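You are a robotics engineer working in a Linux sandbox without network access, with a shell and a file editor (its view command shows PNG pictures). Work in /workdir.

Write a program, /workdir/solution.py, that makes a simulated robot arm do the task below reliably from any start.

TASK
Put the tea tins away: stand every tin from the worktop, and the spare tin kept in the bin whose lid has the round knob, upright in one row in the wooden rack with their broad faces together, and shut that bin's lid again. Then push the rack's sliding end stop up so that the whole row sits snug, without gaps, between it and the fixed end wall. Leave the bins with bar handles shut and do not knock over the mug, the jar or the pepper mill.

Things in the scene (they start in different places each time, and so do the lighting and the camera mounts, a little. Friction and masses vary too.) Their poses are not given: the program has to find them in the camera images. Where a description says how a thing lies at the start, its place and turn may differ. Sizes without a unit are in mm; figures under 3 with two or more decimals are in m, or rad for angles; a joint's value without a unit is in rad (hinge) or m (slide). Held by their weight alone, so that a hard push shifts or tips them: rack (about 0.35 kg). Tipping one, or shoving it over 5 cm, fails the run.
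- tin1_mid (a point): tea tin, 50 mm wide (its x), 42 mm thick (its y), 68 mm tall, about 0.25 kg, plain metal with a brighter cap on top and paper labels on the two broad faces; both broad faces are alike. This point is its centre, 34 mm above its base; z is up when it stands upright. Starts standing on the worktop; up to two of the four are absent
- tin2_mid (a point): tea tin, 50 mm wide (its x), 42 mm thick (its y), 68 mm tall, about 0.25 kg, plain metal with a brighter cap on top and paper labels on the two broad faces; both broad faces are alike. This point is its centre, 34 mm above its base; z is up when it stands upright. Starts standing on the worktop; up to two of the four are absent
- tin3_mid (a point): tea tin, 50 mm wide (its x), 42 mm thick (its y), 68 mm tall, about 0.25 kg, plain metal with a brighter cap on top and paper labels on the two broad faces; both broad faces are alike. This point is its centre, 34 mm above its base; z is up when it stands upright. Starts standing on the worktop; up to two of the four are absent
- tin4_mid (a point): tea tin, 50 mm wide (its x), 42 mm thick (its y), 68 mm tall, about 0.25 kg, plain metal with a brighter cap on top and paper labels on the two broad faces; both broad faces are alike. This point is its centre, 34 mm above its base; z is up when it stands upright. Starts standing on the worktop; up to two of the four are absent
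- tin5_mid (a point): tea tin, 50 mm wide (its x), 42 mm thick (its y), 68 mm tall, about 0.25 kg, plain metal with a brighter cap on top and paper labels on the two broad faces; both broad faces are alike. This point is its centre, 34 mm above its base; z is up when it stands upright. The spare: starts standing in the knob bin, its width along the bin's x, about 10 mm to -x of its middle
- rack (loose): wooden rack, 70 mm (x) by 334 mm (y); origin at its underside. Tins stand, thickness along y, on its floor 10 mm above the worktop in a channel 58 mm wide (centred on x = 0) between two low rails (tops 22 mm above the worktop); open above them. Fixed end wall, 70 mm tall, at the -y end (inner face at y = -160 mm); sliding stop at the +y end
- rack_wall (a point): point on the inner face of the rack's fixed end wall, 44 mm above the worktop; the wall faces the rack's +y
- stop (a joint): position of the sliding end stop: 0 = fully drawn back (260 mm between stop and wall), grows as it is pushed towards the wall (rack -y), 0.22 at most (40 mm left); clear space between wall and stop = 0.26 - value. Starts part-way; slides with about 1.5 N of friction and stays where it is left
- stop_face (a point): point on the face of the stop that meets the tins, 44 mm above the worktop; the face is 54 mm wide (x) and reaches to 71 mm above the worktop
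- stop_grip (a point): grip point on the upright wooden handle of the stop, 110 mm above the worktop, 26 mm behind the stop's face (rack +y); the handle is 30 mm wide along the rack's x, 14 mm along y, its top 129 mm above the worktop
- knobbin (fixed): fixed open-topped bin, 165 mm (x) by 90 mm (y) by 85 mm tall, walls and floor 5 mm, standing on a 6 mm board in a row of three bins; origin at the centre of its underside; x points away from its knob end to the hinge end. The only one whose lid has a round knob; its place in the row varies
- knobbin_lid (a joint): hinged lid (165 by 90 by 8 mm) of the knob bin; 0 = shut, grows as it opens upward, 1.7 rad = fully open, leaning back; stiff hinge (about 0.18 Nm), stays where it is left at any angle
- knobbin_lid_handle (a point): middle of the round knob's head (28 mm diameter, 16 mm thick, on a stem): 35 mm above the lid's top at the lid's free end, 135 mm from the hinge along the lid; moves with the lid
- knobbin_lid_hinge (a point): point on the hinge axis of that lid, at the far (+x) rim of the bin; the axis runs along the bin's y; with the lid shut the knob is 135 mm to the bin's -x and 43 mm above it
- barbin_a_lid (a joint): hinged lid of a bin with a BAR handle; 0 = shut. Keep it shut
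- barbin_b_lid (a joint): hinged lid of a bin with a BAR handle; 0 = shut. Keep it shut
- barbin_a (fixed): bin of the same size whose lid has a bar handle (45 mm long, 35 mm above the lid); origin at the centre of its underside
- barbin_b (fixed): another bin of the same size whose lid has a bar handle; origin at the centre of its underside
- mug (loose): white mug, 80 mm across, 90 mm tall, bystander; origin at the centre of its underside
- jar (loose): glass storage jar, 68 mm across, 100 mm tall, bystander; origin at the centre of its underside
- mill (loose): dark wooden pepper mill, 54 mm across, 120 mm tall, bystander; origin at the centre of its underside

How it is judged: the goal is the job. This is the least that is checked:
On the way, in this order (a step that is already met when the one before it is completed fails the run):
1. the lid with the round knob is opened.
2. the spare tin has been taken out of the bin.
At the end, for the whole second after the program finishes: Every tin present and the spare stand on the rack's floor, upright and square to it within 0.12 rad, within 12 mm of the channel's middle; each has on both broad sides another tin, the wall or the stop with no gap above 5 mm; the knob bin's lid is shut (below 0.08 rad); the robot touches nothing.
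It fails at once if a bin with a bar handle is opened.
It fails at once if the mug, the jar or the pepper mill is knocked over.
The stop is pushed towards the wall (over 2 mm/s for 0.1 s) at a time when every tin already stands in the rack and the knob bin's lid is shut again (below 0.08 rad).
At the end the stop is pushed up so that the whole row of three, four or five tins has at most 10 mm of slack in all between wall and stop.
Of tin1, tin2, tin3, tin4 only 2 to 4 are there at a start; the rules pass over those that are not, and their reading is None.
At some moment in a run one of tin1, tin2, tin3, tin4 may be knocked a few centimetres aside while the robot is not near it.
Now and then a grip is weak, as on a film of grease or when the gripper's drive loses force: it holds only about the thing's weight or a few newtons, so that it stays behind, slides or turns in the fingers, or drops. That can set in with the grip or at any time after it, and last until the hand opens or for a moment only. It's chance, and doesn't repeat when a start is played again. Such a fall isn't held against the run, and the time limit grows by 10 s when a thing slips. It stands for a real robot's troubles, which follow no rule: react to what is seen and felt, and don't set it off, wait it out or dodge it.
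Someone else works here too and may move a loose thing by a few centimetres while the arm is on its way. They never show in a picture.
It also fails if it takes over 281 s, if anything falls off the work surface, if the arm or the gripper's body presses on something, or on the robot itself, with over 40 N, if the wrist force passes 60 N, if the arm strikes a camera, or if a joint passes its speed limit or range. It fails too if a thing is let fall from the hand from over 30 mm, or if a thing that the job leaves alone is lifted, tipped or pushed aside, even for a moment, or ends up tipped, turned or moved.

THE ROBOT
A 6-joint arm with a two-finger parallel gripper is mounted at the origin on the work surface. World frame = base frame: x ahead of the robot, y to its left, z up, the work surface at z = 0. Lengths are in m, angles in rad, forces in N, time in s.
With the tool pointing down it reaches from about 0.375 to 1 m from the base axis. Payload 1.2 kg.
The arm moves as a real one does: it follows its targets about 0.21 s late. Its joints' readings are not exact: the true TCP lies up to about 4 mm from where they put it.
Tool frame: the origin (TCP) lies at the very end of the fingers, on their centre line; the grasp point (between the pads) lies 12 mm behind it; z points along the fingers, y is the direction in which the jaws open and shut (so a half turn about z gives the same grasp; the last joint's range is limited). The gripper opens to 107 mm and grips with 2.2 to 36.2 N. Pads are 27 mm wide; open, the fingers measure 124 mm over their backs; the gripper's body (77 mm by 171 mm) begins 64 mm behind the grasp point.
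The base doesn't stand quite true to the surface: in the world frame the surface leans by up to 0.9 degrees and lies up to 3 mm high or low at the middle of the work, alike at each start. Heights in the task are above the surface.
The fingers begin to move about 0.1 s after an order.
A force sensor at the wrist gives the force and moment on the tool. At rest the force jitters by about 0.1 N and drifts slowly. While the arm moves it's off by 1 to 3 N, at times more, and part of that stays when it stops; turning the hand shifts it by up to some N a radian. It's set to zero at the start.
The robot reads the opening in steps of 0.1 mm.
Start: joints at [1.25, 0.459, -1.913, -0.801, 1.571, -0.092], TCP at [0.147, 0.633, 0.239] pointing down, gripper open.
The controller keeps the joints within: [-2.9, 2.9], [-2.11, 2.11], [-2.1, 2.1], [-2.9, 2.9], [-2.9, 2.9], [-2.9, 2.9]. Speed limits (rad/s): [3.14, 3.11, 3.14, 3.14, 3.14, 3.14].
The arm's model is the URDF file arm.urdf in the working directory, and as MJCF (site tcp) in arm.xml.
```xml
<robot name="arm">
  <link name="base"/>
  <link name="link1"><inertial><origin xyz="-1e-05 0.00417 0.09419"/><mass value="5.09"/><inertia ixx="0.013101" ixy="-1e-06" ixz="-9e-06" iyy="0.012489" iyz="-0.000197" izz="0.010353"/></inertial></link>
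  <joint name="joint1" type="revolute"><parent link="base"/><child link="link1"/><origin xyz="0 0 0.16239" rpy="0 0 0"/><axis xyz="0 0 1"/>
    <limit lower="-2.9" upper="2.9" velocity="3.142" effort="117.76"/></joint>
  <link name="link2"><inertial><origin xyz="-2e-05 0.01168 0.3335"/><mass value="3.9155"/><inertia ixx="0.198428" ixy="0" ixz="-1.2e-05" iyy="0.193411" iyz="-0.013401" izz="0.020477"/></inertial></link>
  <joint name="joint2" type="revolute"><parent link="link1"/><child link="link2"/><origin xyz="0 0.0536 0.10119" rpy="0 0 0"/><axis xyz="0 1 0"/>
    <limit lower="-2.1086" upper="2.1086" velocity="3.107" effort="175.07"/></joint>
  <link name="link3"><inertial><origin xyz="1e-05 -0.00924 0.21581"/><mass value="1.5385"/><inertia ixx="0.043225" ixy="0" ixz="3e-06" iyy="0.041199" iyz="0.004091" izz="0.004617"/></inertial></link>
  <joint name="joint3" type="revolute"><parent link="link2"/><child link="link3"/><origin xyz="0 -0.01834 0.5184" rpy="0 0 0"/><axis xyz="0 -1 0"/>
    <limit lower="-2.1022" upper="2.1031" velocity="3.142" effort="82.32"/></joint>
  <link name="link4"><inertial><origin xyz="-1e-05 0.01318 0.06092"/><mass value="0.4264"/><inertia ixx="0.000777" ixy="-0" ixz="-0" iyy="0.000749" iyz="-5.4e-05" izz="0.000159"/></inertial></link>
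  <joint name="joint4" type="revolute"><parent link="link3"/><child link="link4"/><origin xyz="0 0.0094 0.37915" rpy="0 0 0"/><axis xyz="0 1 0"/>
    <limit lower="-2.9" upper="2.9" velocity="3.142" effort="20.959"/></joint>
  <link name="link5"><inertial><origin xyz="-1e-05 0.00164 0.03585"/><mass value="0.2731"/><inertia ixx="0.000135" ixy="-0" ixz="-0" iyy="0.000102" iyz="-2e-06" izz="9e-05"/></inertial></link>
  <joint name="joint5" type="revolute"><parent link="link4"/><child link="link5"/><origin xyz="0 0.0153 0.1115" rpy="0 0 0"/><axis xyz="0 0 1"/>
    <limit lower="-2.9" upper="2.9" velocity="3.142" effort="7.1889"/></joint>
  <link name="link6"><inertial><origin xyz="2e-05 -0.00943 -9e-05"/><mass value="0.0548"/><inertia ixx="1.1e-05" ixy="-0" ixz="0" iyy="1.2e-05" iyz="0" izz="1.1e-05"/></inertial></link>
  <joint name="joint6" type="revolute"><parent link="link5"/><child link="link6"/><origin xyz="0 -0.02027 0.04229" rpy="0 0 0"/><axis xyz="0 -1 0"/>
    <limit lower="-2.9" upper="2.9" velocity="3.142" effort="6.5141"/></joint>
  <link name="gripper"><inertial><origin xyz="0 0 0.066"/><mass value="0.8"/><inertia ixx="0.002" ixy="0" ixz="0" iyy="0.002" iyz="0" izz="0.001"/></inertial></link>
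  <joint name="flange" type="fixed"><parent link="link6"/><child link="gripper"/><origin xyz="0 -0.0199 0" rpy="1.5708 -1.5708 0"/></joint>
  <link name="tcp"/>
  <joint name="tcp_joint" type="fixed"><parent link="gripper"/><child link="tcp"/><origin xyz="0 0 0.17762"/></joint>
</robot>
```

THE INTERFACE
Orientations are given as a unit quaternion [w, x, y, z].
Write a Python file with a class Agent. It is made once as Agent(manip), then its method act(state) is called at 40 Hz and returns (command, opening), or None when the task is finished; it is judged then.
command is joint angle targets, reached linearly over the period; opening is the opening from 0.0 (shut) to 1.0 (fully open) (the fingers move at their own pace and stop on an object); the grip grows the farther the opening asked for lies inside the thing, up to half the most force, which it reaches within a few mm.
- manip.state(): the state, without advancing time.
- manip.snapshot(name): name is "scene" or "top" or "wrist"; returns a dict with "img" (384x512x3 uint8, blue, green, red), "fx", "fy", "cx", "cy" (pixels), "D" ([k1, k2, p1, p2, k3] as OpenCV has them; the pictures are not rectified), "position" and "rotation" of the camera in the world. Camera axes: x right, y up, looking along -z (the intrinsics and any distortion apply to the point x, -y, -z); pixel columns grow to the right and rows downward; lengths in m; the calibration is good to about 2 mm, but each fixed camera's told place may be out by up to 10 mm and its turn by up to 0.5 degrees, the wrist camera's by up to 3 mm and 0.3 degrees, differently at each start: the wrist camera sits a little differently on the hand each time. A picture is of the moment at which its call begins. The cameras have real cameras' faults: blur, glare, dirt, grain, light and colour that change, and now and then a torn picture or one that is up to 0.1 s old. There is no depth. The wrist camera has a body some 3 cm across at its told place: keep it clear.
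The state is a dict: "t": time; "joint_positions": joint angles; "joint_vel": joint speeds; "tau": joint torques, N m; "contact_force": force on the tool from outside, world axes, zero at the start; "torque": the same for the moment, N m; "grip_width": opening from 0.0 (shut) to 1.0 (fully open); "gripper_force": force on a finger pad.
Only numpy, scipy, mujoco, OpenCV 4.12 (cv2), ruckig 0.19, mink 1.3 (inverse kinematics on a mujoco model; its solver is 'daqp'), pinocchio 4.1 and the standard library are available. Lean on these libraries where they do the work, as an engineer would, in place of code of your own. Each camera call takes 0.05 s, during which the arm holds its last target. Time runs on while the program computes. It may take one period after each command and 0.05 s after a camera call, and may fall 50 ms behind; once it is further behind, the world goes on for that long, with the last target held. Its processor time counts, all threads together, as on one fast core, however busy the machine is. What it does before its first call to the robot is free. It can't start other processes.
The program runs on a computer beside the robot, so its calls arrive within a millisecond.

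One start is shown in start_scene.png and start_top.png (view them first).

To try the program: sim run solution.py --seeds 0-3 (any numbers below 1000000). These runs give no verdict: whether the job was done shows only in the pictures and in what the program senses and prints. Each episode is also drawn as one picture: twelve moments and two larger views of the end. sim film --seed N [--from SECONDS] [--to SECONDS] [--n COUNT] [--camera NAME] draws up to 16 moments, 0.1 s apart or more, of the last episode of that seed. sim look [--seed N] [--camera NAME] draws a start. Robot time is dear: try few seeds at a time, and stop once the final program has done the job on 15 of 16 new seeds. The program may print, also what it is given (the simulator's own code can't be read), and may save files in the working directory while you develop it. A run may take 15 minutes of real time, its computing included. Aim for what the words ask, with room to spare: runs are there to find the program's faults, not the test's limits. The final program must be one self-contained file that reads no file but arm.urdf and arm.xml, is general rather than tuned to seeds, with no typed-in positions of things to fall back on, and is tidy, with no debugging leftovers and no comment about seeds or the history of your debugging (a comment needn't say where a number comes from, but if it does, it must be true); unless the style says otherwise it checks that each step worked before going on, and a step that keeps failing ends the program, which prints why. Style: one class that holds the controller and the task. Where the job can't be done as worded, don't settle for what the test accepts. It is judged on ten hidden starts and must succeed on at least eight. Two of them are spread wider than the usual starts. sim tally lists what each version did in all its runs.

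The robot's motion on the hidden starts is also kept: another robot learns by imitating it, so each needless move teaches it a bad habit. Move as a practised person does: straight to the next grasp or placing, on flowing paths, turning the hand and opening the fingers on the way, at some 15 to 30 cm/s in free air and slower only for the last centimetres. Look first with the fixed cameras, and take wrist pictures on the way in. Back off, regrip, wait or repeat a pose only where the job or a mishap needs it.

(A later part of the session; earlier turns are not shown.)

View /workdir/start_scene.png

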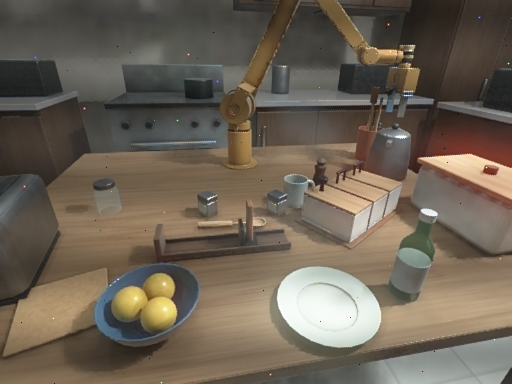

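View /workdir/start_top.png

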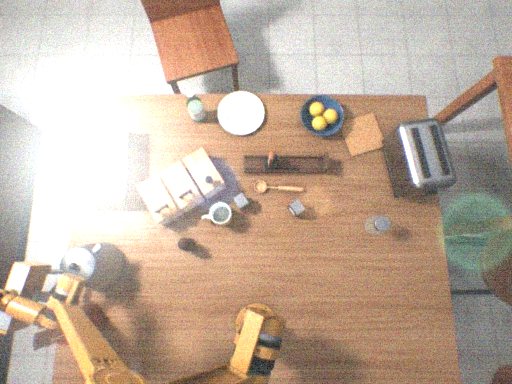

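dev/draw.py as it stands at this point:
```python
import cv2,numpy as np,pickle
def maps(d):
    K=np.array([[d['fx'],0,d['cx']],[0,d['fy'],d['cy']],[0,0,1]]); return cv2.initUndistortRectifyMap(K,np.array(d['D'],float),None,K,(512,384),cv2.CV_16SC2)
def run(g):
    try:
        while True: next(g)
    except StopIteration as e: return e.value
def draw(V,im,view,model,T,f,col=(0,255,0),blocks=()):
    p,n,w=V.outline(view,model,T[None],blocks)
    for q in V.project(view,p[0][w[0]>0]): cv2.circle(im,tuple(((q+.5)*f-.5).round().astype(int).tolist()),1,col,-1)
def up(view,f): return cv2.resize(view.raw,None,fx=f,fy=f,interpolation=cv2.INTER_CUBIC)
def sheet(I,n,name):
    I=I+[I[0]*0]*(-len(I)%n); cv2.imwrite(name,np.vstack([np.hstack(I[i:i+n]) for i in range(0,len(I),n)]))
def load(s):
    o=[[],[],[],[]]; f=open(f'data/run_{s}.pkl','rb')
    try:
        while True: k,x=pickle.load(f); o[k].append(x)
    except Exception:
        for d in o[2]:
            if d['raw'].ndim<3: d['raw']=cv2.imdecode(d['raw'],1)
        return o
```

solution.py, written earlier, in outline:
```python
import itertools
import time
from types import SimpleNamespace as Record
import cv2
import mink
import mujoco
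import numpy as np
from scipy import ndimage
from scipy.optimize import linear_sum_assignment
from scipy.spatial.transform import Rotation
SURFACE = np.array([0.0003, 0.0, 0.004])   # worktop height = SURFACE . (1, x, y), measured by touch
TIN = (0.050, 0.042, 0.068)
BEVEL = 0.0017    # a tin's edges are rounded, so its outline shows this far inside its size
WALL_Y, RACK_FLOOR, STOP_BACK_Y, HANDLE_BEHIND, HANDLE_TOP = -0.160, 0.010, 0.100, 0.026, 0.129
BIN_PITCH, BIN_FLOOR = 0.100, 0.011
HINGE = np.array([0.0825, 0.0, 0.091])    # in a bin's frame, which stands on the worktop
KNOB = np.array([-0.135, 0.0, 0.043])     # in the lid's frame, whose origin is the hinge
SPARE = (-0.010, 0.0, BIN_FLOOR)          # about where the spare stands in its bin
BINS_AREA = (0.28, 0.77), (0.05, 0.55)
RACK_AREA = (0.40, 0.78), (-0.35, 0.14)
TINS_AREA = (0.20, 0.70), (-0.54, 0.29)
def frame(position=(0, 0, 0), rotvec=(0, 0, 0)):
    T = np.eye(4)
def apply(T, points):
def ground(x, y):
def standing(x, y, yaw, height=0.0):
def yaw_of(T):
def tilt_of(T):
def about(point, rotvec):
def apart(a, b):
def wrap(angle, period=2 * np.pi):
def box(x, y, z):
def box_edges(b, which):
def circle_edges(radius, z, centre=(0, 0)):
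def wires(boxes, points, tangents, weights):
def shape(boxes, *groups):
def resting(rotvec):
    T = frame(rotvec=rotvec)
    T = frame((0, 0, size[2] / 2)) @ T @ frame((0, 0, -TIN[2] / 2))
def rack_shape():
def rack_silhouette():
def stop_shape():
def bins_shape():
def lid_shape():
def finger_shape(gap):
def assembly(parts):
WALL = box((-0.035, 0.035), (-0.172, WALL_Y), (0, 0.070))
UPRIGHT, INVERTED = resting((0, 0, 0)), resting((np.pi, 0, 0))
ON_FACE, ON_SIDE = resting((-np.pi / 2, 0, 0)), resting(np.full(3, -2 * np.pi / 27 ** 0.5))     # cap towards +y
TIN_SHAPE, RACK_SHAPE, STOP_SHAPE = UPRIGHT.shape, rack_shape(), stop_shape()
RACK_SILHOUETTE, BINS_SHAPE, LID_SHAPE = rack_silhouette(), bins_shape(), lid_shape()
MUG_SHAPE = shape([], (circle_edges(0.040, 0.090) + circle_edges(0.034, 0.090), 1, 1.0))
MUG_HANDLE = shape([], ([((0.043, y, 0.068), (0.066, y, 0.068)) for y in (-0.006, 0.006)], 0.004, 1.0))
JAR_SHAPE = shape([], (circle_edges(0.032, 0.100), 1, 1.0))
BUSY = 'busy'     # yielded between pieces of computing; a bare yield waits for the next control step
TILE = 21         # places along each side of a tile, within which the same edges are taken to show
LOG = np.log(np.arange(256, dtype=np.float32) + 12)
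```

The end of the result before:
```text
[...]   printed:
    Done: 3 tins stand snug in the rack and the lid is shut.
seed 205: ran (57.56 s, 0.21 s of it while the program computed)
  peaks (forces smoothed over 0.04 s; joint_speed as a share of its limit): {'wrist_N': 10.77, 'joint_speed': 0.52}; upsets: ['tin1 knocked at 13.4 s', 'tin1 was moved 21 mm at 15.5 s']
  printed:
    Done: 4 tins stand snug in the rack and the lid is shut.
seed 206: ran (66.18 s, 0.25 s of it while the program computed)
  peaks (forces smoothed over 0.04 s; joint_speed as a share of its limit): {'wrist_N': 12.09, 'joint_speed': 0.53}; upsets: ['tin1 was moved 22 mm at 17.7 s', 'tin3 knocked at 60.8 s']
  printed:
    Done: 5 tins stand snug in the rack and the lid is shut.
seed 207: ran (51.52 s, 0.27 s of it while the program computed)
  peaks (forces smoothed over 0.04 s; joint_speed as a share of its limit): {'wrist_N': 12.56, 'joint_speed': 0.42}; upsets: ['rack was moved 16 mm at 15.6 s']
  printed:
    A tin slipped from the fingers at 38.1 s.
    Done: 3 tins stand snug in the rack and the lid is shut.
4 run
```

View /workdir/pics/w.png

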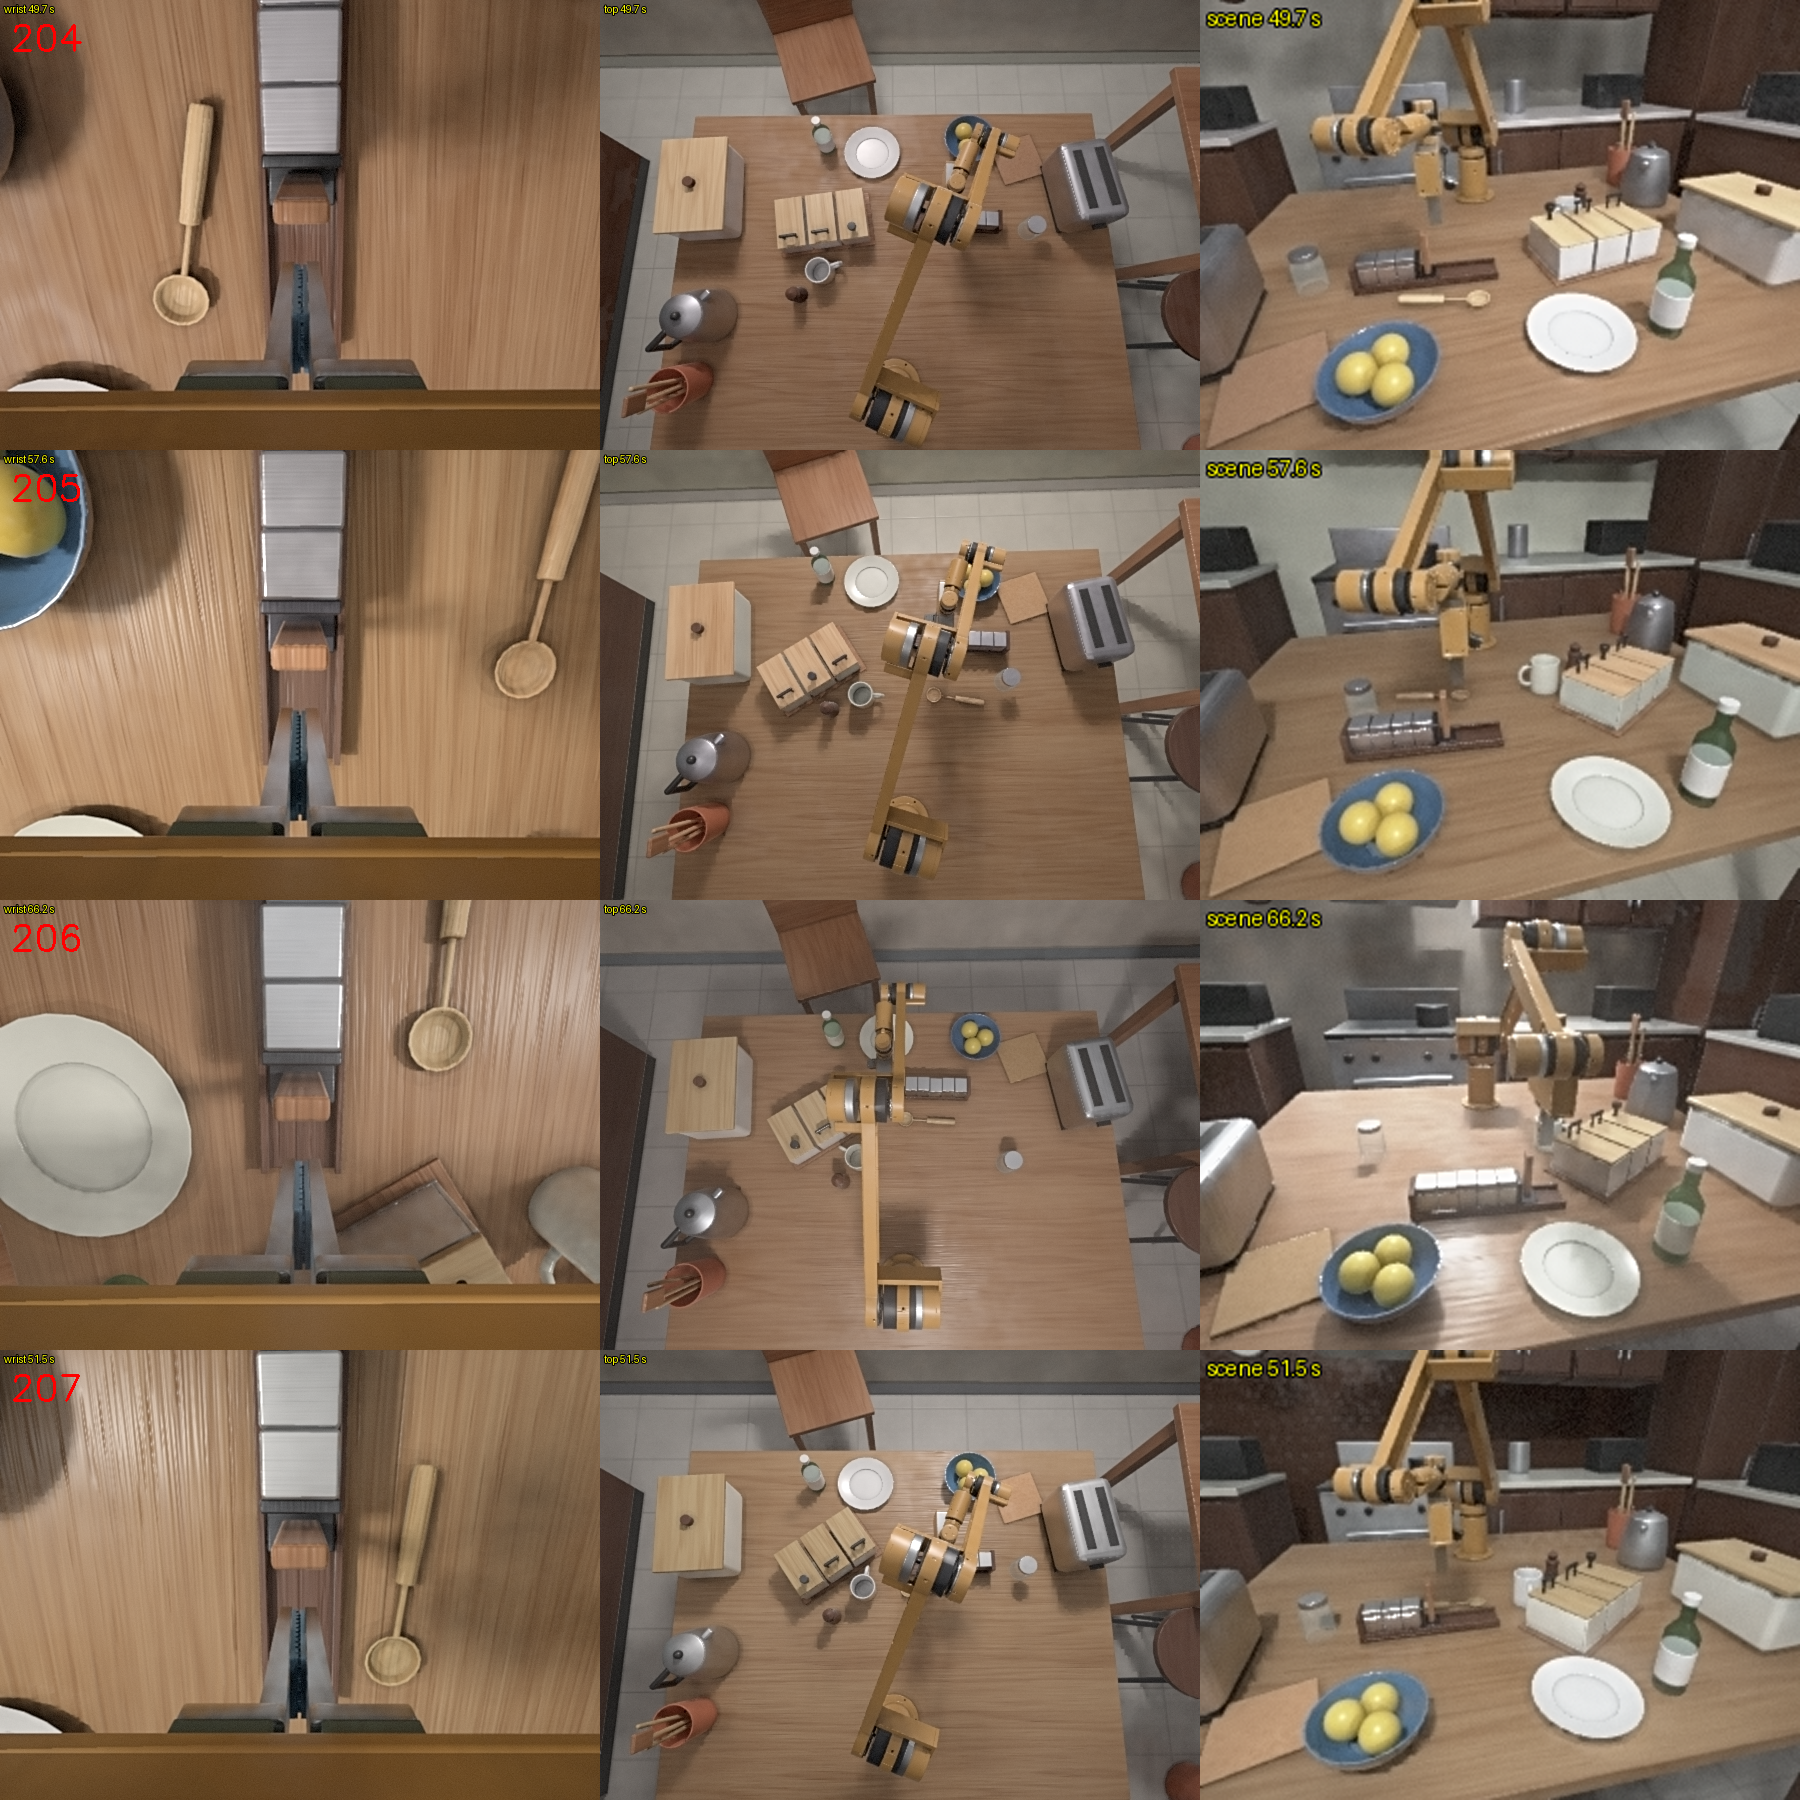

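```bash
cd /workdir; export OPENBLAS_NUM_THREADS=1; cat > dev/mv.py <<'E'
import sys; sys.path.insert(0,'.');sys.path.insert(0,'dev')
from solution import *; from draw import *
for sd in sys.argv[1:]:
  L,N,Vs,E=load(sd); a=Agent(None); a.time_left=lambda:1.
  R=[(t,i,T) for t,n,i,m,T,b in N if n=='see_rack']; groups=[]
  for r in R:
    if not groups or r[0]-groups[-1][-1][0]>2: groups.append([])
    groups[-1].append(r)
  for g in groups[:2]:
    o=[]
    for k in range(8):
      d=Vs[g[0][1]]; a.rack=frame((.035*np.cos(k*.785),.035*np.sin(k*.785),0))@d['rack']@frame(rotvec=(0,0,.06*(k%3-1))); a.row,a.stop_y=d['row'],d['stop_y']; a.held=a.as_gripped=d['held']; s=''
      for t,i,T in g+g[-1:]*2:
        d=Vs[i]; v=make_view(d['raw'],d['K'],d['R'],d['eye'],list(d['blocks'][:5])); v.coarse=halved(v); v.tool=d['tool']
        r=run(a.see_rack(v)); s+='%d,'%(apart(apply(a.rack,(0,-.12,0)),apply(g[-1][2],(0,-.12,0)))*1e3) if r else 'x,'
      o.append(s)
    print(sd,len(a.row),' | '.join(o))
E
python dev/mv.py 25 111 29 37 41 6 902 26
```

```text
25 0 0,0,0,0, | 0,0,0,0, | x,31,31,31, | x,x,x,x, | 13,0,0,0, | 0,0,0,0, | 10,0,0,0, | 0,0,0,0,
25 1 2,0,0,0, | 0,0,0,0, | x,x,x,x, | 6,0,0,0, | 7,0,0,0, | 1,1,1,1, | x,10,0,0, | 0,0,0,0,
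111 0 0,0,0,0, | 0,0,0,0, | 18,12,0,0, | x,x,x,x, | x,x,x,x, | 3,0,0,0, | 35,x,x,x, | 9,0,0,0,
111 1 2,1,0,0,0, | 2,1,0,0,0, | x,x,42,42,42, | x,x,x,x,x, | 13,1,0,0,0, | 3,1,0,0,0, | x,11,0,0,0, | 3,1,0,0,0,
29 0 x,4,0,0, | 14,0,0,0, | 15,0,0,0, | x,14,0,0, | 5,0,0,0, | 9,0,0,0, | 18,0,0,0, | x,x,x,x,
29 1 1,1,0,0,0, | 1,1,0,0,0, | 12,6,0,0,0, | 6,1,0,0,0, | x,x,x,x,x, | 2,2,0,0,0, | x,x,x,x,x, | 1,1,0,0,0,
37 0 x,x,x,x,x,x, | x,x,x,x,x,x, | 13,1,0,0,0,0, | 13,1,0,0,0,0, | 2,1,0,0,0,0, | 2,1,0,0,0,0, | 8,1,0,0,0,0, | x,x,x,x,x,x,
37 1 3,0,0,0, | 9,12,12,12, | 12,13,13,13, | 14,14,14,14, | 13,14,14,14, | 39,x,x,x, | 33,9,0,0, | 41,x,x,x,
41 0 1,0,0,0, | 1,0,0,0, | 22,12,0,0, | x,x,x,x, | 15,0,0,0, | 1,0,0,0, | 11,0,0,0, | 10,0,0,0,
41 1 1,0,0,0,0, | 0,0,0,0,0, | x,x,41,x,x, | 11,0,0,0,0, | 10,0,0,0,0, | 1,1,0,0,0, | x,10,10,10,10, | 0,0,0,0,0,
6 0 x,x,x,x, | x,x,x,x, | x,x,x,x, | 2,1,1,1, | 4,2,2,2, | x,x,x,x, | x,x,x,x, | x,x,x,x,
6 1 2,0,0,0,0, | 2,1,0,0,0, | x,x,x,x,x, | x,5,0,0,0, | x,x,x,x,x, | 0,1,0,0,0, | x,x,x,x,x, | 0,1,0,0,0,
902 0 x,x,x,x,x, | x,x,x,x,x, | x,x,x,x,x, | 4,0,1,1,1, | 1,1,1,1,1, | 1,0,1,1,1, | 6,0,1,1,1, | x,x,x,x,x,
902 1 x,0,0,0,0, | 2,1,0,0,0, | x,x,x,x,x, | 7,1,0,0,0, | x,x,8,0,0, | x,1,0,0,0, | x,38,38,38,38, | 3,1,0,0,0,
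26 0 3,0,0,0, | 1,0,0,0, | x,x,x,x, | 4,0,0,0, | 6,0,0,0, | 0,0,0,0, | 6,0,0,0, | 0,0,0,0,
26 1 2,0,0,0, | 3,0,0,0, | x,x,x,x, | 6,0,0,0, | x,8,0,0, | 2,0,0,0, | 34,8,0,0, | 30,4,1,0,
```

```bash
cd /workdir && md5sum solution.py && grep -n "def " solution.py && cat dev/mv.py && cat dev/rk.py
```

```bash
cd /workdir && sed -n 1,420p solution.py
```

```text
d635a12cf17563c360bc64d9dec1be61  solution.py
34:def frame(position=(0, 0, 0), rotvec=(0, 0, 0)):
41:def apply(T, points):
45:def ground(x, y):
49:def standing(x, y, yaw, height=0.0):
54:def yaw_of(T):
58:def tilt_of(T):
62:def about(point, rotvec):
67:def apart(a, b):
72:def wrap(angle, period=2 * np.pi):
76:def box(x, y, z):
81:def box_edges(b, which):
92:def circle_edges(radius, z, centre=(0, 0)):
98:def wires(boxes, points, tangents, weights):
103:def shape(boxes, *groups):
116:def resting(rotvec):
135:def rack_shape():
145:def rack_silhouette():
155:def stop_shape():
163:def bins_shape():
170:def lid_shape():
177:def finger_shape(gap):
188:def assembly(parts):
213:def make_view(picture, K, R, eye, blocks=None):
230:def halved(view):
234:def greyness(view):
242:def exposure_trust(view):
248:def project(view, points):
253:def sample(image, pixels):
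259:def shadowed(eye, points, b):
267:def outline(view, model, poses, blocks=()):
292:def match(view, model, poses, shifts, blocks=()):
310:def square_grid(reach, step):
315:def scan(view, model, area, yaws, step, height=0.0):
328:def best_match(views, model, poses, shifts, blocks=()):
334:def refine(view, model, pose, freedom, blocks=(), widths=(2.5, 1.8, 1.3, 1.0, 0.8)):
365:def fit_score(view, model, pose, blocks=()):
369:def knob_votes(view, bins):
378:def mean_pose(poses):
382:def raised(view, pose, rest, rise):
388:def new_tin(pose, rest=UPRIGHT, score=1.0):
392:def shown_top(view, rest, pose):
399:def tin_score(view, rest, pose, blocks=()):
411:def unclaimed(sightings, known):
424:def fit_leaning(view, tin):
441:def find_fixture(views, model, area, yaws, name):
454:def find_loose_things(views, rack, bins, rests):
468:    def evidence(model, yaws, height):
477:    def strongest(layers):
482:    def explain(layers, centre, radius, height):
539:def hand_frame(pose):
543:def hand_pose(T, near_yaw):
550:def backed(pose, distance):
555:def clearance(pose, gap, points):
563:def hand_blocks(tool, gap):
572:def progress(t, duration):
576:    def run_up(t):
582:def stroke_time(change, speed):
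590:    def __init__(self, manip):
619:    def act(self, state):
641:    def put_tins_away(self):
655:    def fill_rack(self, until):
684:    def forget(self, tin):
689:    def tool(self, joints=None):
696:    def width(self):
699:    def solve(self, pose, joints, steps):
707:    def solve_afresh(self, pose):
712:    def reachable(self, pose):
717:    def joint_targets(self):
729:    def pose_at(self, t):
732:    def goal(self):
735:    def time_left(self):
738:    def add_stroke(self, path, duration, delay=0.0):
741:    def shift(self, change, speed, overlap=np.inf):
745:    def move(self, pose, speed, overlap=np.inf):
748:    def halt(self):
752:    def pause(self, duration):
757:    def arrive(self, settle=LAG):
760:    def press(self, direction, limit, settle=LAG):
773:    def fold_wrist(self, pose):
780:    def travel(self, pose, below=0.0, lowest=0.085):
810:    def skyline(self, below):
824:    def obstacles(self, but):
835:    def set_gap(self, gap):
838:    def grip(self, width):
851:    def release(self, gap):
856:    def home_in(self, observe, aim):
879:    def look(self, name, count=1):
897:    def calibrate_wrist_camera(self):
910:    def survey(self):
933:    def choose_bin(self):
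936:    def lid_frame(self, angle):
939:    def knob_pose(self, angle, lean=None):
947:    def lid_limits(self):
956:    def see_bins(self, view):
970:    def see_lid(self, view):
984:    def swing_lid(self, shut):
985:        def gate():
1013:    def turn_lid(self, start, end):
1025:    def in_bin(self, point):
1028:    def support(self, point):
1037:    def spot_tins(self, view, centre, rest, tiles):
1059:    def see_spare(self, view, tin):
1072:    def see_tins(self, view, target):
1096:    def grasp_pose(self, tin, grip):
1110:    def choose_grip(self, tin):
1135:    def next_tin(self):
1137:        def cost(tin):
1150:    def pick(self, tin):
1152:        def gate():
1185:    def let_go(self, tin, gap):
1195:    def recover(self, tin):
1217:    def just_found(self, tin):
1220:    def search_near(self, centre, others):
1246:    def free_spots(self):
1256:    def plan_set_down(self, tin):
1274:    def set_down(self, tin):
1290:    def rack_model(self):
1294:    def in_rack_frame(self, pose):
1297:    def row_end(self):
1302:    def row_gaps(self):
1305:    def close_up_row(self, gap):
1310:    def join_row(self, pose):
1319:    def rack_blocks(self):
1324:    def see_held(self, view):
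1342:    def fit_rack(self, view):
1360:    def see_rack(self, view):
1386:    def see_racked_tin(self, view, rack, row, ys):
1402:    def break_up_row(self, first):
1410:    def find_rack_again(self):
1420:    def room_to_spare(self):
1423:    def place_pose(self, height, gap=None):
1432:    def place(self, tin):
1434:        def gate():
1456:    def leave_in_rack(self, tin):
1467:    def lower_into_rack(self):
1486:    def held_height(self):
1491:    def pusher_pose(self, stop_y, side, height=0.098):
1496:    def make_room(self):
1514:    def push_stop(self):
1516:        def gate():
1542:    def see_stop(self, view):
import sys; sys.path.insert(0,'.');sys.path.insert(0,'dev')
from solution import *; from draw import *
for sd in sys.argv[1:]:
  L,N,Vs,E=load(sd); a=Agent(None); a.time_left=lambda:1.
  R=[(t,i,T) for t,n,i,m,T,b in N if n=='see_rack']; groups=[]
  for r in R:
    if not groups or r[0]-groups[-1][-1][0]>2: groups.append([])
    groups[-1].append(r)
  for g in groups[:2]:
    o=[]
    for k in range(8):
      d=Vs[g[0][1]]; a.rack=frame((.035*np.cos(k*.785),.035*np.sin(k*.785),0))@d['rack']@frame(rotvec=(0,0,.06*(k%3-1))); a.row,a.stop_y=d['row'],d['stop_y']; a.held=a.as_gripped=d['held']; s=''
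      for t,i,T in g+g[-1:]*2:
        d=Vs[i]; v=make_view(d['raw'],d['K'],d['R'],d['eye'],list(d['blocks'][:5])); v.coarse=halved(v); v.tool=d['tool']
        r=run(a.see_rack(v)); s+='%d,'%(apart(apply(a.rack,(0,-.12,0)),apply(g[-1][2],(0,-.12,0)))*1e3) if r else 'x,'
      o.append(s)
    print(sd,len(a.row),' | '.join(o))
import sys; sys.path.insert(0,'.');sys.path.insert(0,'dev')
import solution as V
from solution import *; from draw import *
np.set_printoptions(suppress=True)
ts=V.tin_score; S=[]
def tsc(view,rest,pose,blocks=()):
    r=ts(view,rest,pose,blocks); S.append('%.2f/%.2f'%(r,fit_score(view,rest.shape,pose,blocks))); return r
V.tin_score=tsc
L,N,Vs,E=load(sys.argv[1]); a=Agent(None); last=-9
for t,name,i,m,T,bl in N:
    if name!='see_rack' or not float(sys.argv[2])<t<float(sys.argv[3]): continue
    d=Vs[i]; v=make_view(d['raw'],d['K'],d['R'],d['eye'],list(d['blocks'][:5])); v.coarse=halved(v); v.tool=d['tool']
    if t-last>2: a.rack,a.row,a.stop_y=d['rack'],d['row'],d['stop_y']; a.held=a.as_gripped=d['held']; print()
    last=t; S.clear(); t0=time.process_time(); r=run(a.see_rack(v))
    print('%.2f'%t,r,a.broken_at,(apply(a.rack,(0,-.1,0))[:2]*1e3).round(1),'%.3f'%yaw_of(a.rack),[(round(T[0,3]*1e3),round(T[1,3]*1e3)) for T in a.row],round(a.stop_y*1e3),*S,'cpu %.3f'%(time.process_time()-t0))
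```

```text
"""Put the tea tins away: open the knob bin, row the tins up in the rack, shut the lid and push the stop up.

Things are found by matching wire models against the pictures: first with the two fixed cameras, then with the
wrist camera on the way to each grasp or placing. Poses are 4x4 frames; units are m, rad, N and s.
"""
import itertools
import time
from types import SimpleNamespace as Record

import cv2
import mink
import mujoco
import numpy as np
from scipy import ndimage
from scipy.optimize import linear_sum_assignment
from scipy.spatial.transform import Rotation

# ---------------------------------------------------------------- geometry

SURFACE = np.array([0.0003, 0.0, 0.004])   # worktop height = SURFACE . (1, x, y), measured by touch
TIN = (0.050, 0.042, 0.068)
BEVEL = 0.0017    # a tin's edges are rounded, so its outline shows this far inside its size
WALL_Y, RACK_FLOOR, STOP_BACK_Y, HANDLE_BEHIND, HANDLE_TOP = -0.160, 0.010, 0.100, 0.026, 0.129
BIN_PITCH, BIN_FLOOR = 0.100, 0.011
HINGE = np.array([0.0825, 0.0, 0.091])    # in a bin's frame, which stands on the worktop
KNOB = np.array([-0.135, 0.0, 0.043])     # in the lid's frame, whose origin is the hinge
SPARE = (-0.010, 0.0, BIN_FLOOR)          # about where the spare stands in its bin
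# Where the cameras search: (x range, y range).
BINS_AREA = (0.28, 0.77), (0.05, 0.55)
RACK_AREA = (0.40, 0.78), (-0.35, 0.14)
TINS_AREA = (0.20, 0.70), (-0.54, 0.29)


def frame(position=(0, 0, 0), rotvec=(0, 0, 0)):
    T = np.eye(4)
    T[:3, :3] = cv2.Rodrigues(np.array(rotvec, float))[0]
    T[:3, 3] = position
    return T


def apply(T, points):
    return np.asarray(points) @ T[:3, :3].T + T[:3, 3]


def ground(x, y):
    return SURFACE @ (1.0, x, y)


def standing(x, y, yaw, height=0.0):
    """Frame of a thing that stands square on the worktop."""
    return frame((x, y, ground(x, y) + height), (SURFACE[2], -SURFACE[1], 0)) @ frame(rotvec=(0, 0, yaw))


def yaw_of(T):
    return np.arctan2(T[1, 0], T[0, 0])


def tilt_of(T):
    return np.arccos(np.clip(T[2, 2], -1, 1))


def about(point, rotvec):
    """A turn about a point."""
    return frame(point, rotvec) @ frame(-np.asarray(point, float))


def apart(a, b):
    """Distance in plan."""
    return np.linalg.norm(np.asarray(a)[..., :2] - np.asarray(b)[..., :2], axis=-1)


def wrap(angle, period=2 * np.pi):
    return (angle + period / 2) % period - period / 2


def box(x, y, z):
    """Axis-aligned box from its three (low, high) ranges, as [low corner, high corner]."""
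    return np.array([x, y, z], float).T


def box_edges(b, which):
    """Edges of a box: 't' the top four, 'b' the bottom four, 'v' the upright ones."""
    ring = [(b[i, 0], b[j, 1]) for i, j in ((0, 0), (1, 0), (1, 1), (0, 1), (0, 0))]
    edges = []
    for p, q in zip(ring, ring[1:]):
        ends = {'t': ((*p, b[1, 2]), (*q, b[1, 2])), 'b': ((*p, b[0, 2]), (*q, b[0, 2])),
                'v': ((*p, b[0, 2]), (*p, b[1, 2]))}
        edges += [ends[k] for k in which]
    return edges


def circle_edges(radius, z, centre=(0, 0)):
    ring = [(centre[0] + radius * np.cos(a), centre[1] + radius * np.sin(a), z)
            for a in np.linspace(0, 2 * np.pi, 21)]
    return list(zip(ring, ring[1:]))


def wires(boxes, points, tangents, weights):
    """Wire model: points on edges, and solid boxes that may hide them. A patch is matched by its silhouette."""
    return Record(boxes=boxes, points=points, tangents=tangents, weights=weights, patch=False)


def shape(boxes, *groups):
    """Wire model with points along groups of (edges, spacing, weight)."""
    points, tangents, weights = [], [], []
    for edges, spacing, weight in groups:
        for a, b in np.array(edges, float):
            length = np.linalg.norm(b - a)
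            n = max(1, round(length / spacing))
            points += [a + (b - a) * (i + 0.5) / n for i in range(n)]
            tangents += [(b - a) / length] * n
            weights += [weight] * n
    return wires(boxes, np.array(points), np.array(tangents), np.array(weights))


def resting(rotvec):
    """A tin at rest after a turn from upright: its size and model in a frame that stands under its middle."""
    T = frame(rotvec=rotvec)
    size = np.abs(T[:3, :3]) @ TIN
    T = frame((0, 0, size[2] / 2)) @ T @ frame((0, 0, -TIN[2] / 2))
    x, y = size[:2] / 2 - BEVEL
    body = box((-x, x), (-y, y), (0.003, size[2] - 0.0007))
    labels = []
    for face in (-0.020, 0.020):
        corners = apply(T, [(0.017 * i, face, 0.0265 + 0.015 * j) for i, j in ((-1, -1), (1, -1), (1, 1), (-1, 1))])
        labels += list(zip(corners, np.roll(corners, 1, 0)))
    seam = apply(T, box_edges(box((-0.024, 0.024), (-0.020, 0.020), (0, 0.052)), 't'))
    edges = (box_edges(body, 't'), 0.009, 1.0), (box_edges(body, 'vb'), 0.016, 0.5)
    markings = (labels, 0.012, 0.7), (seam, 0.016, 0.3)
    return Record(size=size, outline=shape([body], *edges),
                  shape=shape([body - [(0, 0, 0), (0, 0, 0.0005)]], *edges, *markings),
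                  top=np.array([(i * x, j * y, size[2]) for i in (-0.7, 0, 0.7) for j in (-0.7, 0, 0.7)]))


def rack_shape():
    floor = box((-0.035, 0.035), (WALL_Y, 0.162), (0, RACK_FLOOR))
    rails = [box(x, (WALL_Y, 0.162), (0, 0.022)) for x in ((-0.035, -0.029), (0.029, 0.035))]
    outer = [((x, WALL_Y, z), (x, 0.162, z)) for z in (0.022, 0.0) for x in (-0.035, 0.035)]
    inner = [((x, WALL_Y, 0.022), (x, 0.162, 0.022)) for x in (-0.029, 0.029)]
    end = [((-0.035, 0.162, RACK_FLOOR), (0.035, 0.162, RACK_FLOOR))]
    return shape([WALL, floor, *rails], (outer, 0.016, 1.0), (inner, 0.03, 0.4),
                 (box_edges(WALL, 'tv') + end, 0.010, 1.0))


def rack_silhouette():
    """The rack as a patch less yellow than the worktop, which wood grain and shadows cannot mimic."""
    body, top = box((-0.035, 0.035), (WALL_Y, 0.162), (0, 0.022)), box_edges(WALL, 't')
    rails = [((x, WALL_Y, z), (x, 0.162, z)) for x in body[:, 0] for z in body[:, 2]]
    model = shape([WALL, body], (top[::2], 0.004, 1.0), (top[1::2], 0.0015, 1.0),
                  (box_edges(WALL, 'v') + rails, 0.008, 1.0))
    model.patch = True
    return model


def stop_shape():
    """Origin under the stop's face."""
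    plate = box((-0.027, 0.027), (0, 0.008), (0.012, 0.071))
    handle = box((-0.015, 0.015), (HANDLE_BEHIND - 0.007, HANDLE_BEHIND + 0.007), (0.018, HANDLE_TOP))
    return shape([plate, handle], (box_edges(plate, 't') + box_edges(handle, 't'), 0.007, 1.0),
                 (box_edges(plate, 'v') + box_edges(handle, 'v'), 0.014, 1.0))


def bins_shape():
    """The row of three shut bins, about the middle one."""
    bins = [box((-0.0825, 0.0825), (y - 0.045, y + 0.045), (0.006, 0.099)) for y in (-BIN_PITCH, 0, BIN_PITCH)]
    return shape(bins, (sum((box_edges(b, 't') for b in bins), []), 0.018, 1.0),
                 (sum((box_edges(b, 'vb') for b in bins), []), 0.035, 0.5))


def lid_shape():
    lid = box((-0.165, 0), (-0.045, 0.045), (0, 0.008))
    sides = [((-0.165, y, z), (-0.03, y, z)) for y in (-0.045, 0.045) for z in (0, 0.008)]
    end = [((-0.165, -0.045, z), (-0.165, 0.045, z)) for z in (0, 0.008)]
    return shape([lid], (sides, 0.012, 1.0), (end, 0.007, 1.0))


def finger_shape(gap):
    """Outline of the fingers as the wrist camera sees them, in the tool frame."""
    sides, tips = [], []
    for s in (-1, 1):
        pad, back = s * (gap / 2 + 0.0003), s * (gap / 2 + 0.008)
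        sides += [((0.0135, back, -0.04), (0.0135, back, 0)), ((-0.0125, pad, -0.04), (-0.0125, pad, -0.001)),
                  ((-0.0125, pad, -0.001), (0.0125, pad, -0.001))]
        tips += [((0.0135, back, 0), (0.0135, s * (gap / 2 + 0.003), 0))]
    return shape([], (sides, 0.003, 1.0), (tips, 0.001, 1.0))


def assembly(parts):
    """One model from (model, pose) parts that stand square to its axes."""
    return wires([b + T[:3, 3] for model, T in parts for b in model.boxes],
                 np.vstack([apply(T, model.points) for model, T in parts]),
                 np.vstack([model.tangents @ T[:3, :3].T for model, T in parts]),
                 np.hstack([model.weights for model, _ in parts]))


WALL = box((-0.035, 0.035), (-0.172, WALL_Y), (0, 0.070))
UPRIGHT, INVERTED = resting((0, 0, 0)), resting((np.pi, 0, 0))
ON_FACE, ON_SIDE = resting((-np.pi / 2, 0, 0)), resting(np.full(3, -2 * np.pi / 27 ** 0.5))     # cap towards +y
TIN_SHAPE, RACK_SHAPE, STOP_SHAPE = UPRIGHT.shape, rack_shape(), stop_shape()
RACK_SILHOUETTE, BINS_SHAPE, LID_SHAPE = rack_silhouette(), bins_shape(), lid_shape()
MUG_SHAPE = shape([], (circle_edges(0.040, 0.090) + circle_edges(0.034, 0.090), 1, 1.0))
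MUG_HANDLE = shape([], ([((0.043, y, 0.068), (0.066, y, 0.068)) for y in (-0.006, 0.006)], 0.004, 1.0))
JAR_SHAPE = shape([], (circle_edges(0.032, 0.100), 1, 1.0))

# ------------------------------------------------------------------ vision

BUSY = 'busy'     # yielded between pieces of computing; a bare yield waits for the next control step
TILE = 21         # places along each side of a tile, within which the same edges are taken to show
LOG = np.log(np.arange(256, dtype=np.float32) + 12)
OPPONENT = np.array([[1 / 3, 1 / 3, 1 / 3], [1, 0, -1], [-0.5, 1, -0.5]], np.float32)


def make_view(picture, K, R, eye, blocks=None):
    """A rectified picture as log brightness and colour, with its edge directions and its slope towards yellow."""
    colour = cv2.GaussianBlur(cv2.transform(cv2.LUT(picture, LOG), OPPONENT), (0, 0), 0.7)
    gx, gy = (cv2.Sobel(colour, -1, i, 1 - i, scale=1 / 8) for i in (1, 0))
    add = np.ones((1, 3), np.float32)
    xx, xy, yy = (cv2.GaussianBlur(cv2.transform(a * b, add), (3, 3), 0.7)
                  for a, b in ((gx, gx), (gx, gy), (gy, gy)))
    energy = xx + yy
    floor = 4 * float(np.median(energy[::4, ::4])) + 1e-4
    edges = cv2.merge([(xx - yy) / (energy + floor), 2 * xy / (energy + floor)])
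    yellow = cv2.GaussianBlur(colour[..., 2] - 0.4 * colour[..., 1], (0, 0), 0.8)
    yellow = np.clip((yellow - np.percentile(yellow[::8, ::8], 65)) / 0.1, -1.1, 0.3)
    slope = cv2.merge([cv2.Sobel(yellow, -1, i, 1 - i, scale=0.4) for i in (1, 0)])
    return Record(raw=picture, colour=colour, edges=edges, slope=slope, floor=floor,
                  K=K, R=R, eye=eye, blocks=blocks or [])


def halved(view):
    return make_view(cv2.pyrDown(view.raw), view.K * [[0.5], [0.5], [1]], view.R, view.eye, view.blocks)


def greyness(view):
    """0 on the wood around, 1 where the picture has no colour."""
    blue = view.colour[..., 1]
    small = cv2.resize(blue, None, fx=0.125, fy=0.125, interpolation=cv2.INTER_AREA)
    wood = cv2.resize(ndimage.percentile_filter(small, 30, 9), blue.shape[::-1])
    return np.clip((cv2.GaussianBlur(blue, (0, 0), 1) - wood) / np.maximum(-wood, 0.15), 0, 1)


def exposure_trust(view):
    """1 where the picture is well exposed, near 0 where it is washed out."""
    washed = (view.raw.min(-1) > 235).astype(np.float32)
    return np.clip(1.6 - 2 * cv2.blur(washed, (31, 31)), 0.05, 1)


def project(view, points):
    h = (points - view.eye) @ (view.R @ view.K.T)
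    return h[..., :2] / np.maximum(h[..., 2:], 1e-3)


def sample(image, pixels):
    """Bilinear look-up at pixels[..., 2]."""
    grid = pixels.astype(np.float32).reshape(-1, pixels.shape[-2], 2)
    return cv2.remap(image, grid, None, cv2.INTER_LINEAR).reshape(pixels.shape[:-1] + image.shape[2:])


def shadowed(eye, points, b):
    """Whether the box b cuts the sight line from eye to each point."""
    with np.errstate(divide='ignore', invalid='ignore'):
        low, high = ((b[0] + 3e-4) - eye) / (points - eye), ((b[1] - 3e-4) - eye) / (points - eye)
    enter, leave = np.minimum(low, high).max(-1), np.maximum(low, high).min(-1)
    return (enter < leave) & (enter < 1) & (leave > 0)


def outline(view, model, poses, blocks=()):
    """Model points in the world at each pose, their edge normals in the picture, and weights (0 if unseen)."""
    R, t = poses[:, :3, :3], poses[:, None, :3, 3]
    points = model.points @ R.transpose(0, 2, 1) + t
    pixels = project(view, points)
    step = project(view, points + 1e-3 * model.tangents @ R.transpose(0, 2, 1)) - pixels
    length = np.linalg.norm(step, axis=-1, keepdims=True) + 1e-9
    normals = step[..., ::-1] * (1, -1) / length
    seen = ((pixels > 5) & (pixels < np.array(view.raw.shape[1::-1]) - 6)).all(-1)
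    for b in model.boxes:
        seen &= ~shadowed((view.eye - t) @ R, model.points, b)
    for T, b in (*view.blocks, *blocks):
        inverse = np.linalg.inv(T)
        seen &= ~shadowed(apply(inverse, view.eye), apply(inverse, points), b)
    if model.patch:      # only the silhouette counts, with its normals turned outward
        aside = 0.004 * np.concatenate([normals, 0 * length], -1) @ view.R.T
        rays = (points - view.eye) / np.linalg.norm(points - view.eye, axis=-1, keepdims=True)
        covered = [np.any([shadowed((view.eye - t) @ R, (view.eye + 2 * (rays + s * aside) - t) @ R, b)
                           for b in model.boxes], 0) for s in (-1, 1)]
        seen &= covered[0] != covered[1]
        normals = np.where(covered[0][..., None], normals, -normals)
    face_on = length[..., 0] * np.linalg.norm(points - view.eye, axis=-1) / (1e-3 * view.K[0, 0])
    return points, normals, model.weights * seen * np.clip(1.5 * face_on, 0, 1)


def match(view, model, poses, shifts, blocks=()):
    """How well the picture's edges follow the model, for every pose moved by every shift (1 at best)."""
    points, normals, weights = outline(view, model, np.array(poses), blocks)
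    M = view.R @ view.K.T
    moved = (shifts @ M).astype(np.float32).T[:, :, None]
    scores = np.zeros((len(poses), len(shifts)), np.float32)
    for k, (p, n, w) in enumerate(zip(points, normals, weights)):
        use = w > 0
        if use.sum() < 6:
            continue
        h = ((p[use] - view.eye) @ M).astype(np.float32).T[:, None, :] + moved
        found = cv2.remap(view.slope if model.patch else view.edges, h[0] / h[2], h[1] / h[2], cv2.INTER_LINEAR)
        want = (n if model.patch else np.stack([n[:, 0] ** 2 - n[:, 1] ** 2, 2 * n[:, 0] * n[:, 1]], 1)) * w[:, None]
        total = max(w.sum(), (0.15 if model.patch else 0.25) * model.weights.sum())
        scores[k] = found.reshape(len(shifts), -1) @ (want[use] / total).astype(np.float32).ravel()
    return scores


def square_grid(reach, step):
    ticks = np.arange(-round(reach / step), round(reach / step) + 1) * step
    return np.array([(x, y, SURFACE[1] * x + SURFACE[2] * y) for x in ticks for y in ticks])


def scan(view, model, area, yaws, step, height=0.0):
    """Scores [yaw, x, y] of a standing model over an area, worked out tile by tile (a generator)."""
    n = TILE
    tile = square_grid(step * (n // 2), step)
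    xs, ys = (np.arange(low, high, n * step) + step * (n // 2) for low, high in area)
    scores = np.zeros((len(yaws), n * len(xs), n * len(ys)), np.float32)
    for (i, x), (j, y) in itertools.product(enumerate(xs), enumerate(ys)):
        part = match(view, model, [standing(x, y, yaw, height) for yaw in yaws], tile)
        scores[:, i * n:i * n + n, j * n:j * n + n] = part.reshape(-1, n, n)
        yield BUSY
    return scores


def best_match(views, model, poses, shifts, blocks=()):
    scores = np.mean([match(view, model, poses, shifts, blocks) for view in views], 0)
    k, m = np.unravel_index(scores.argmax(), scores.shape)
    return frame(shifts[m]) @ poses[k], scores[k, m]


def refine(view, model, pose, freedom, blocks=(), widths=(2.5, 1.8, 1.3, 1.0, 0.8)):
    """Pull a model onto the nearest edges. freedom: prior spread of its own three shifts and three turns."""
    offsets = np.arange(-6, 6.1, 0.5)
    freedom = np.array(freedom, float)
    change = np.zeros(6)
    for width in widths:
        T = pose @ frame(change[:3], change[3:])
        if width == widths[0]:
            _, (normals,), (weights,) = outline(view, model, T[None], blocks)
            use = weights > 0
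            if use.sum() < 6:
                return pose
            local, normals, weights = model.points[use], normals[use], weights[use]
            pixels = project(view, apply(T, local))
            across = pixels[:, None] + normals[:, None] * np.arange(-6.5, 6.6, 0.5)[:, None]
            along = normals[:, None, ::-1] * (1, -1)
            profile = np.mean([sample(view.colour, across + s * along) for s in (-2, -1, 0, 1, 2)], 0)
            energy = ((profile[:, 2:] - profile[:, :-2]) ** 2).sum(-1)
            strength = energy ** 2 / (energy.max(1, keepdims=True) + view.floor) ** 2
            J = np.stack([((project(view, apply(T @ frame(d[:3], d[3:]), local)) - pixels) * normals).sum(1)
                          for d in 1e-4 * np.eye(6)], 1) * 1e4 * freedom
            u = np.zeros(6)
        for _ in range(4):
            pull = strength * np.exp(-0.5 * ((offsets - (J @ u)[:, None]) / width) ** 2)
            mass = pull.sum(1) + 1e-9
            w = weights * mass / (mass + 0.6)
            u = np.linalg.solve(J.T @ (J * w[:, None]) + np.eye(6), J.T @ (w * (pull @ offsets) / mass))
        change = u * freedom
    return pose @ frame(change[:3], change[3:])


def fit_score(view, model, pose, blocks=()):
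    return float(match(view, model, [pose], np.zeros((1, 3)), blocks)[0, 0])


def knob_votes(view, bins):
    """For each bin: how much darker its handle's middle is than the places where a bar would end."""
    middle = [(0, 0, 0), (0.008, 0, 0), (-0.008, 0, 0), (0, 0, -0.008), (0, 0, -0.022), (0, 0, 0.008)]
    ends = [(0, s * y, z) for s in (-1, 1) for y, z in ((0.019, 0), (0.023, 0), (0.018, -0.019))]
    handles = np.array([HINGE + KNOB + (0, y, 0) for y in (-BIN_PITCH, 0, BIN_PITCH)])[:, None]
    light = [sample(view.colour, project(view, apply(bins, handles + spots)))[..., 0] for spots in (ends, middle)]
    return light[0].mean(1) - light[1].mean(1)


def mean_pose(poses):
    return standing(*np.mean([T[:2, 3] for T in poses], 0), np.mean([yaw_of(T) for T in poses]))


def raised(view, pose, rest, rise):
    """A tin's pose moved up along the sight line to its top, which keeps that top's place in the picture."""
    ray = view.eye - apply(pose, (0, 0, rest.size[2]))
    return frame(ray * rise / ray[2]) @ pose


def new_tin(pose, rest=UPRIGHT, score=1.0):
    return Record(pose=pose, rest=rest, score=score, grip=None, seen=False, lost=False, found_at=0.0)


def shown_top(view, rest, pose):
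    """Those of nine points on a tin's top that a picture shows."""
    top = wires([], rest.top, np.tile((1.0, 0, 0), (len(rest.top), 1)), 1.0)
    points, _, weights = outline(view, top, pose[None])
    return points[weights > 0]


def tin_score(view, rest, pose, blocks=()):
    """How well a wrist picture bears out a tin: its edges, and a top that shows and is neither brown nor dark."""
    shown = shown_top(view, rest, pose)
    if len(shown) < 5:
        return 0.0
    top, around = np.median(sample(view.colour, project(view, shown)), 0), view.coarse.colour[::4, ::4]
    wood = np.percentile(around[..., 1], 25)
    metal = (top[1] - wood) / max(-wood, 0.15) + min(top[0] - np.median(around[..., 0]), 0.1)
    doubt = 0.4 * np.clip((1.0 if rest is ON_FACE else 1.75) - 2.5 * metal, 0, 1) + 0.06 * (rest is INVERTED)
    return fit_score(view, rest.shape, pose, blocks) - doubt - 0.03 * (len(rest.top) - len(shown))


def unclaimed(sightings, known):
    """The best sighting at each place, best first, less the one that each known tin accounts for."""
    kept = []
    for seen in sorted(sightings, key=lambda s: -s.score):
        if all(apart(seen.pose[:3, 3], k.pose[:3, 3]) > 0.035 for k in kept):
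            kept.append(seen)
    for tin in known:
        distances = [apart(tin.pose[:3, 3], k.pose[:3, 3]) + 0.04 * (k.rest is not tin.rest) for k in kept]
        if min(distances, default=1.0) < 0.05:
            del kept[np.argmin(distances)]
```

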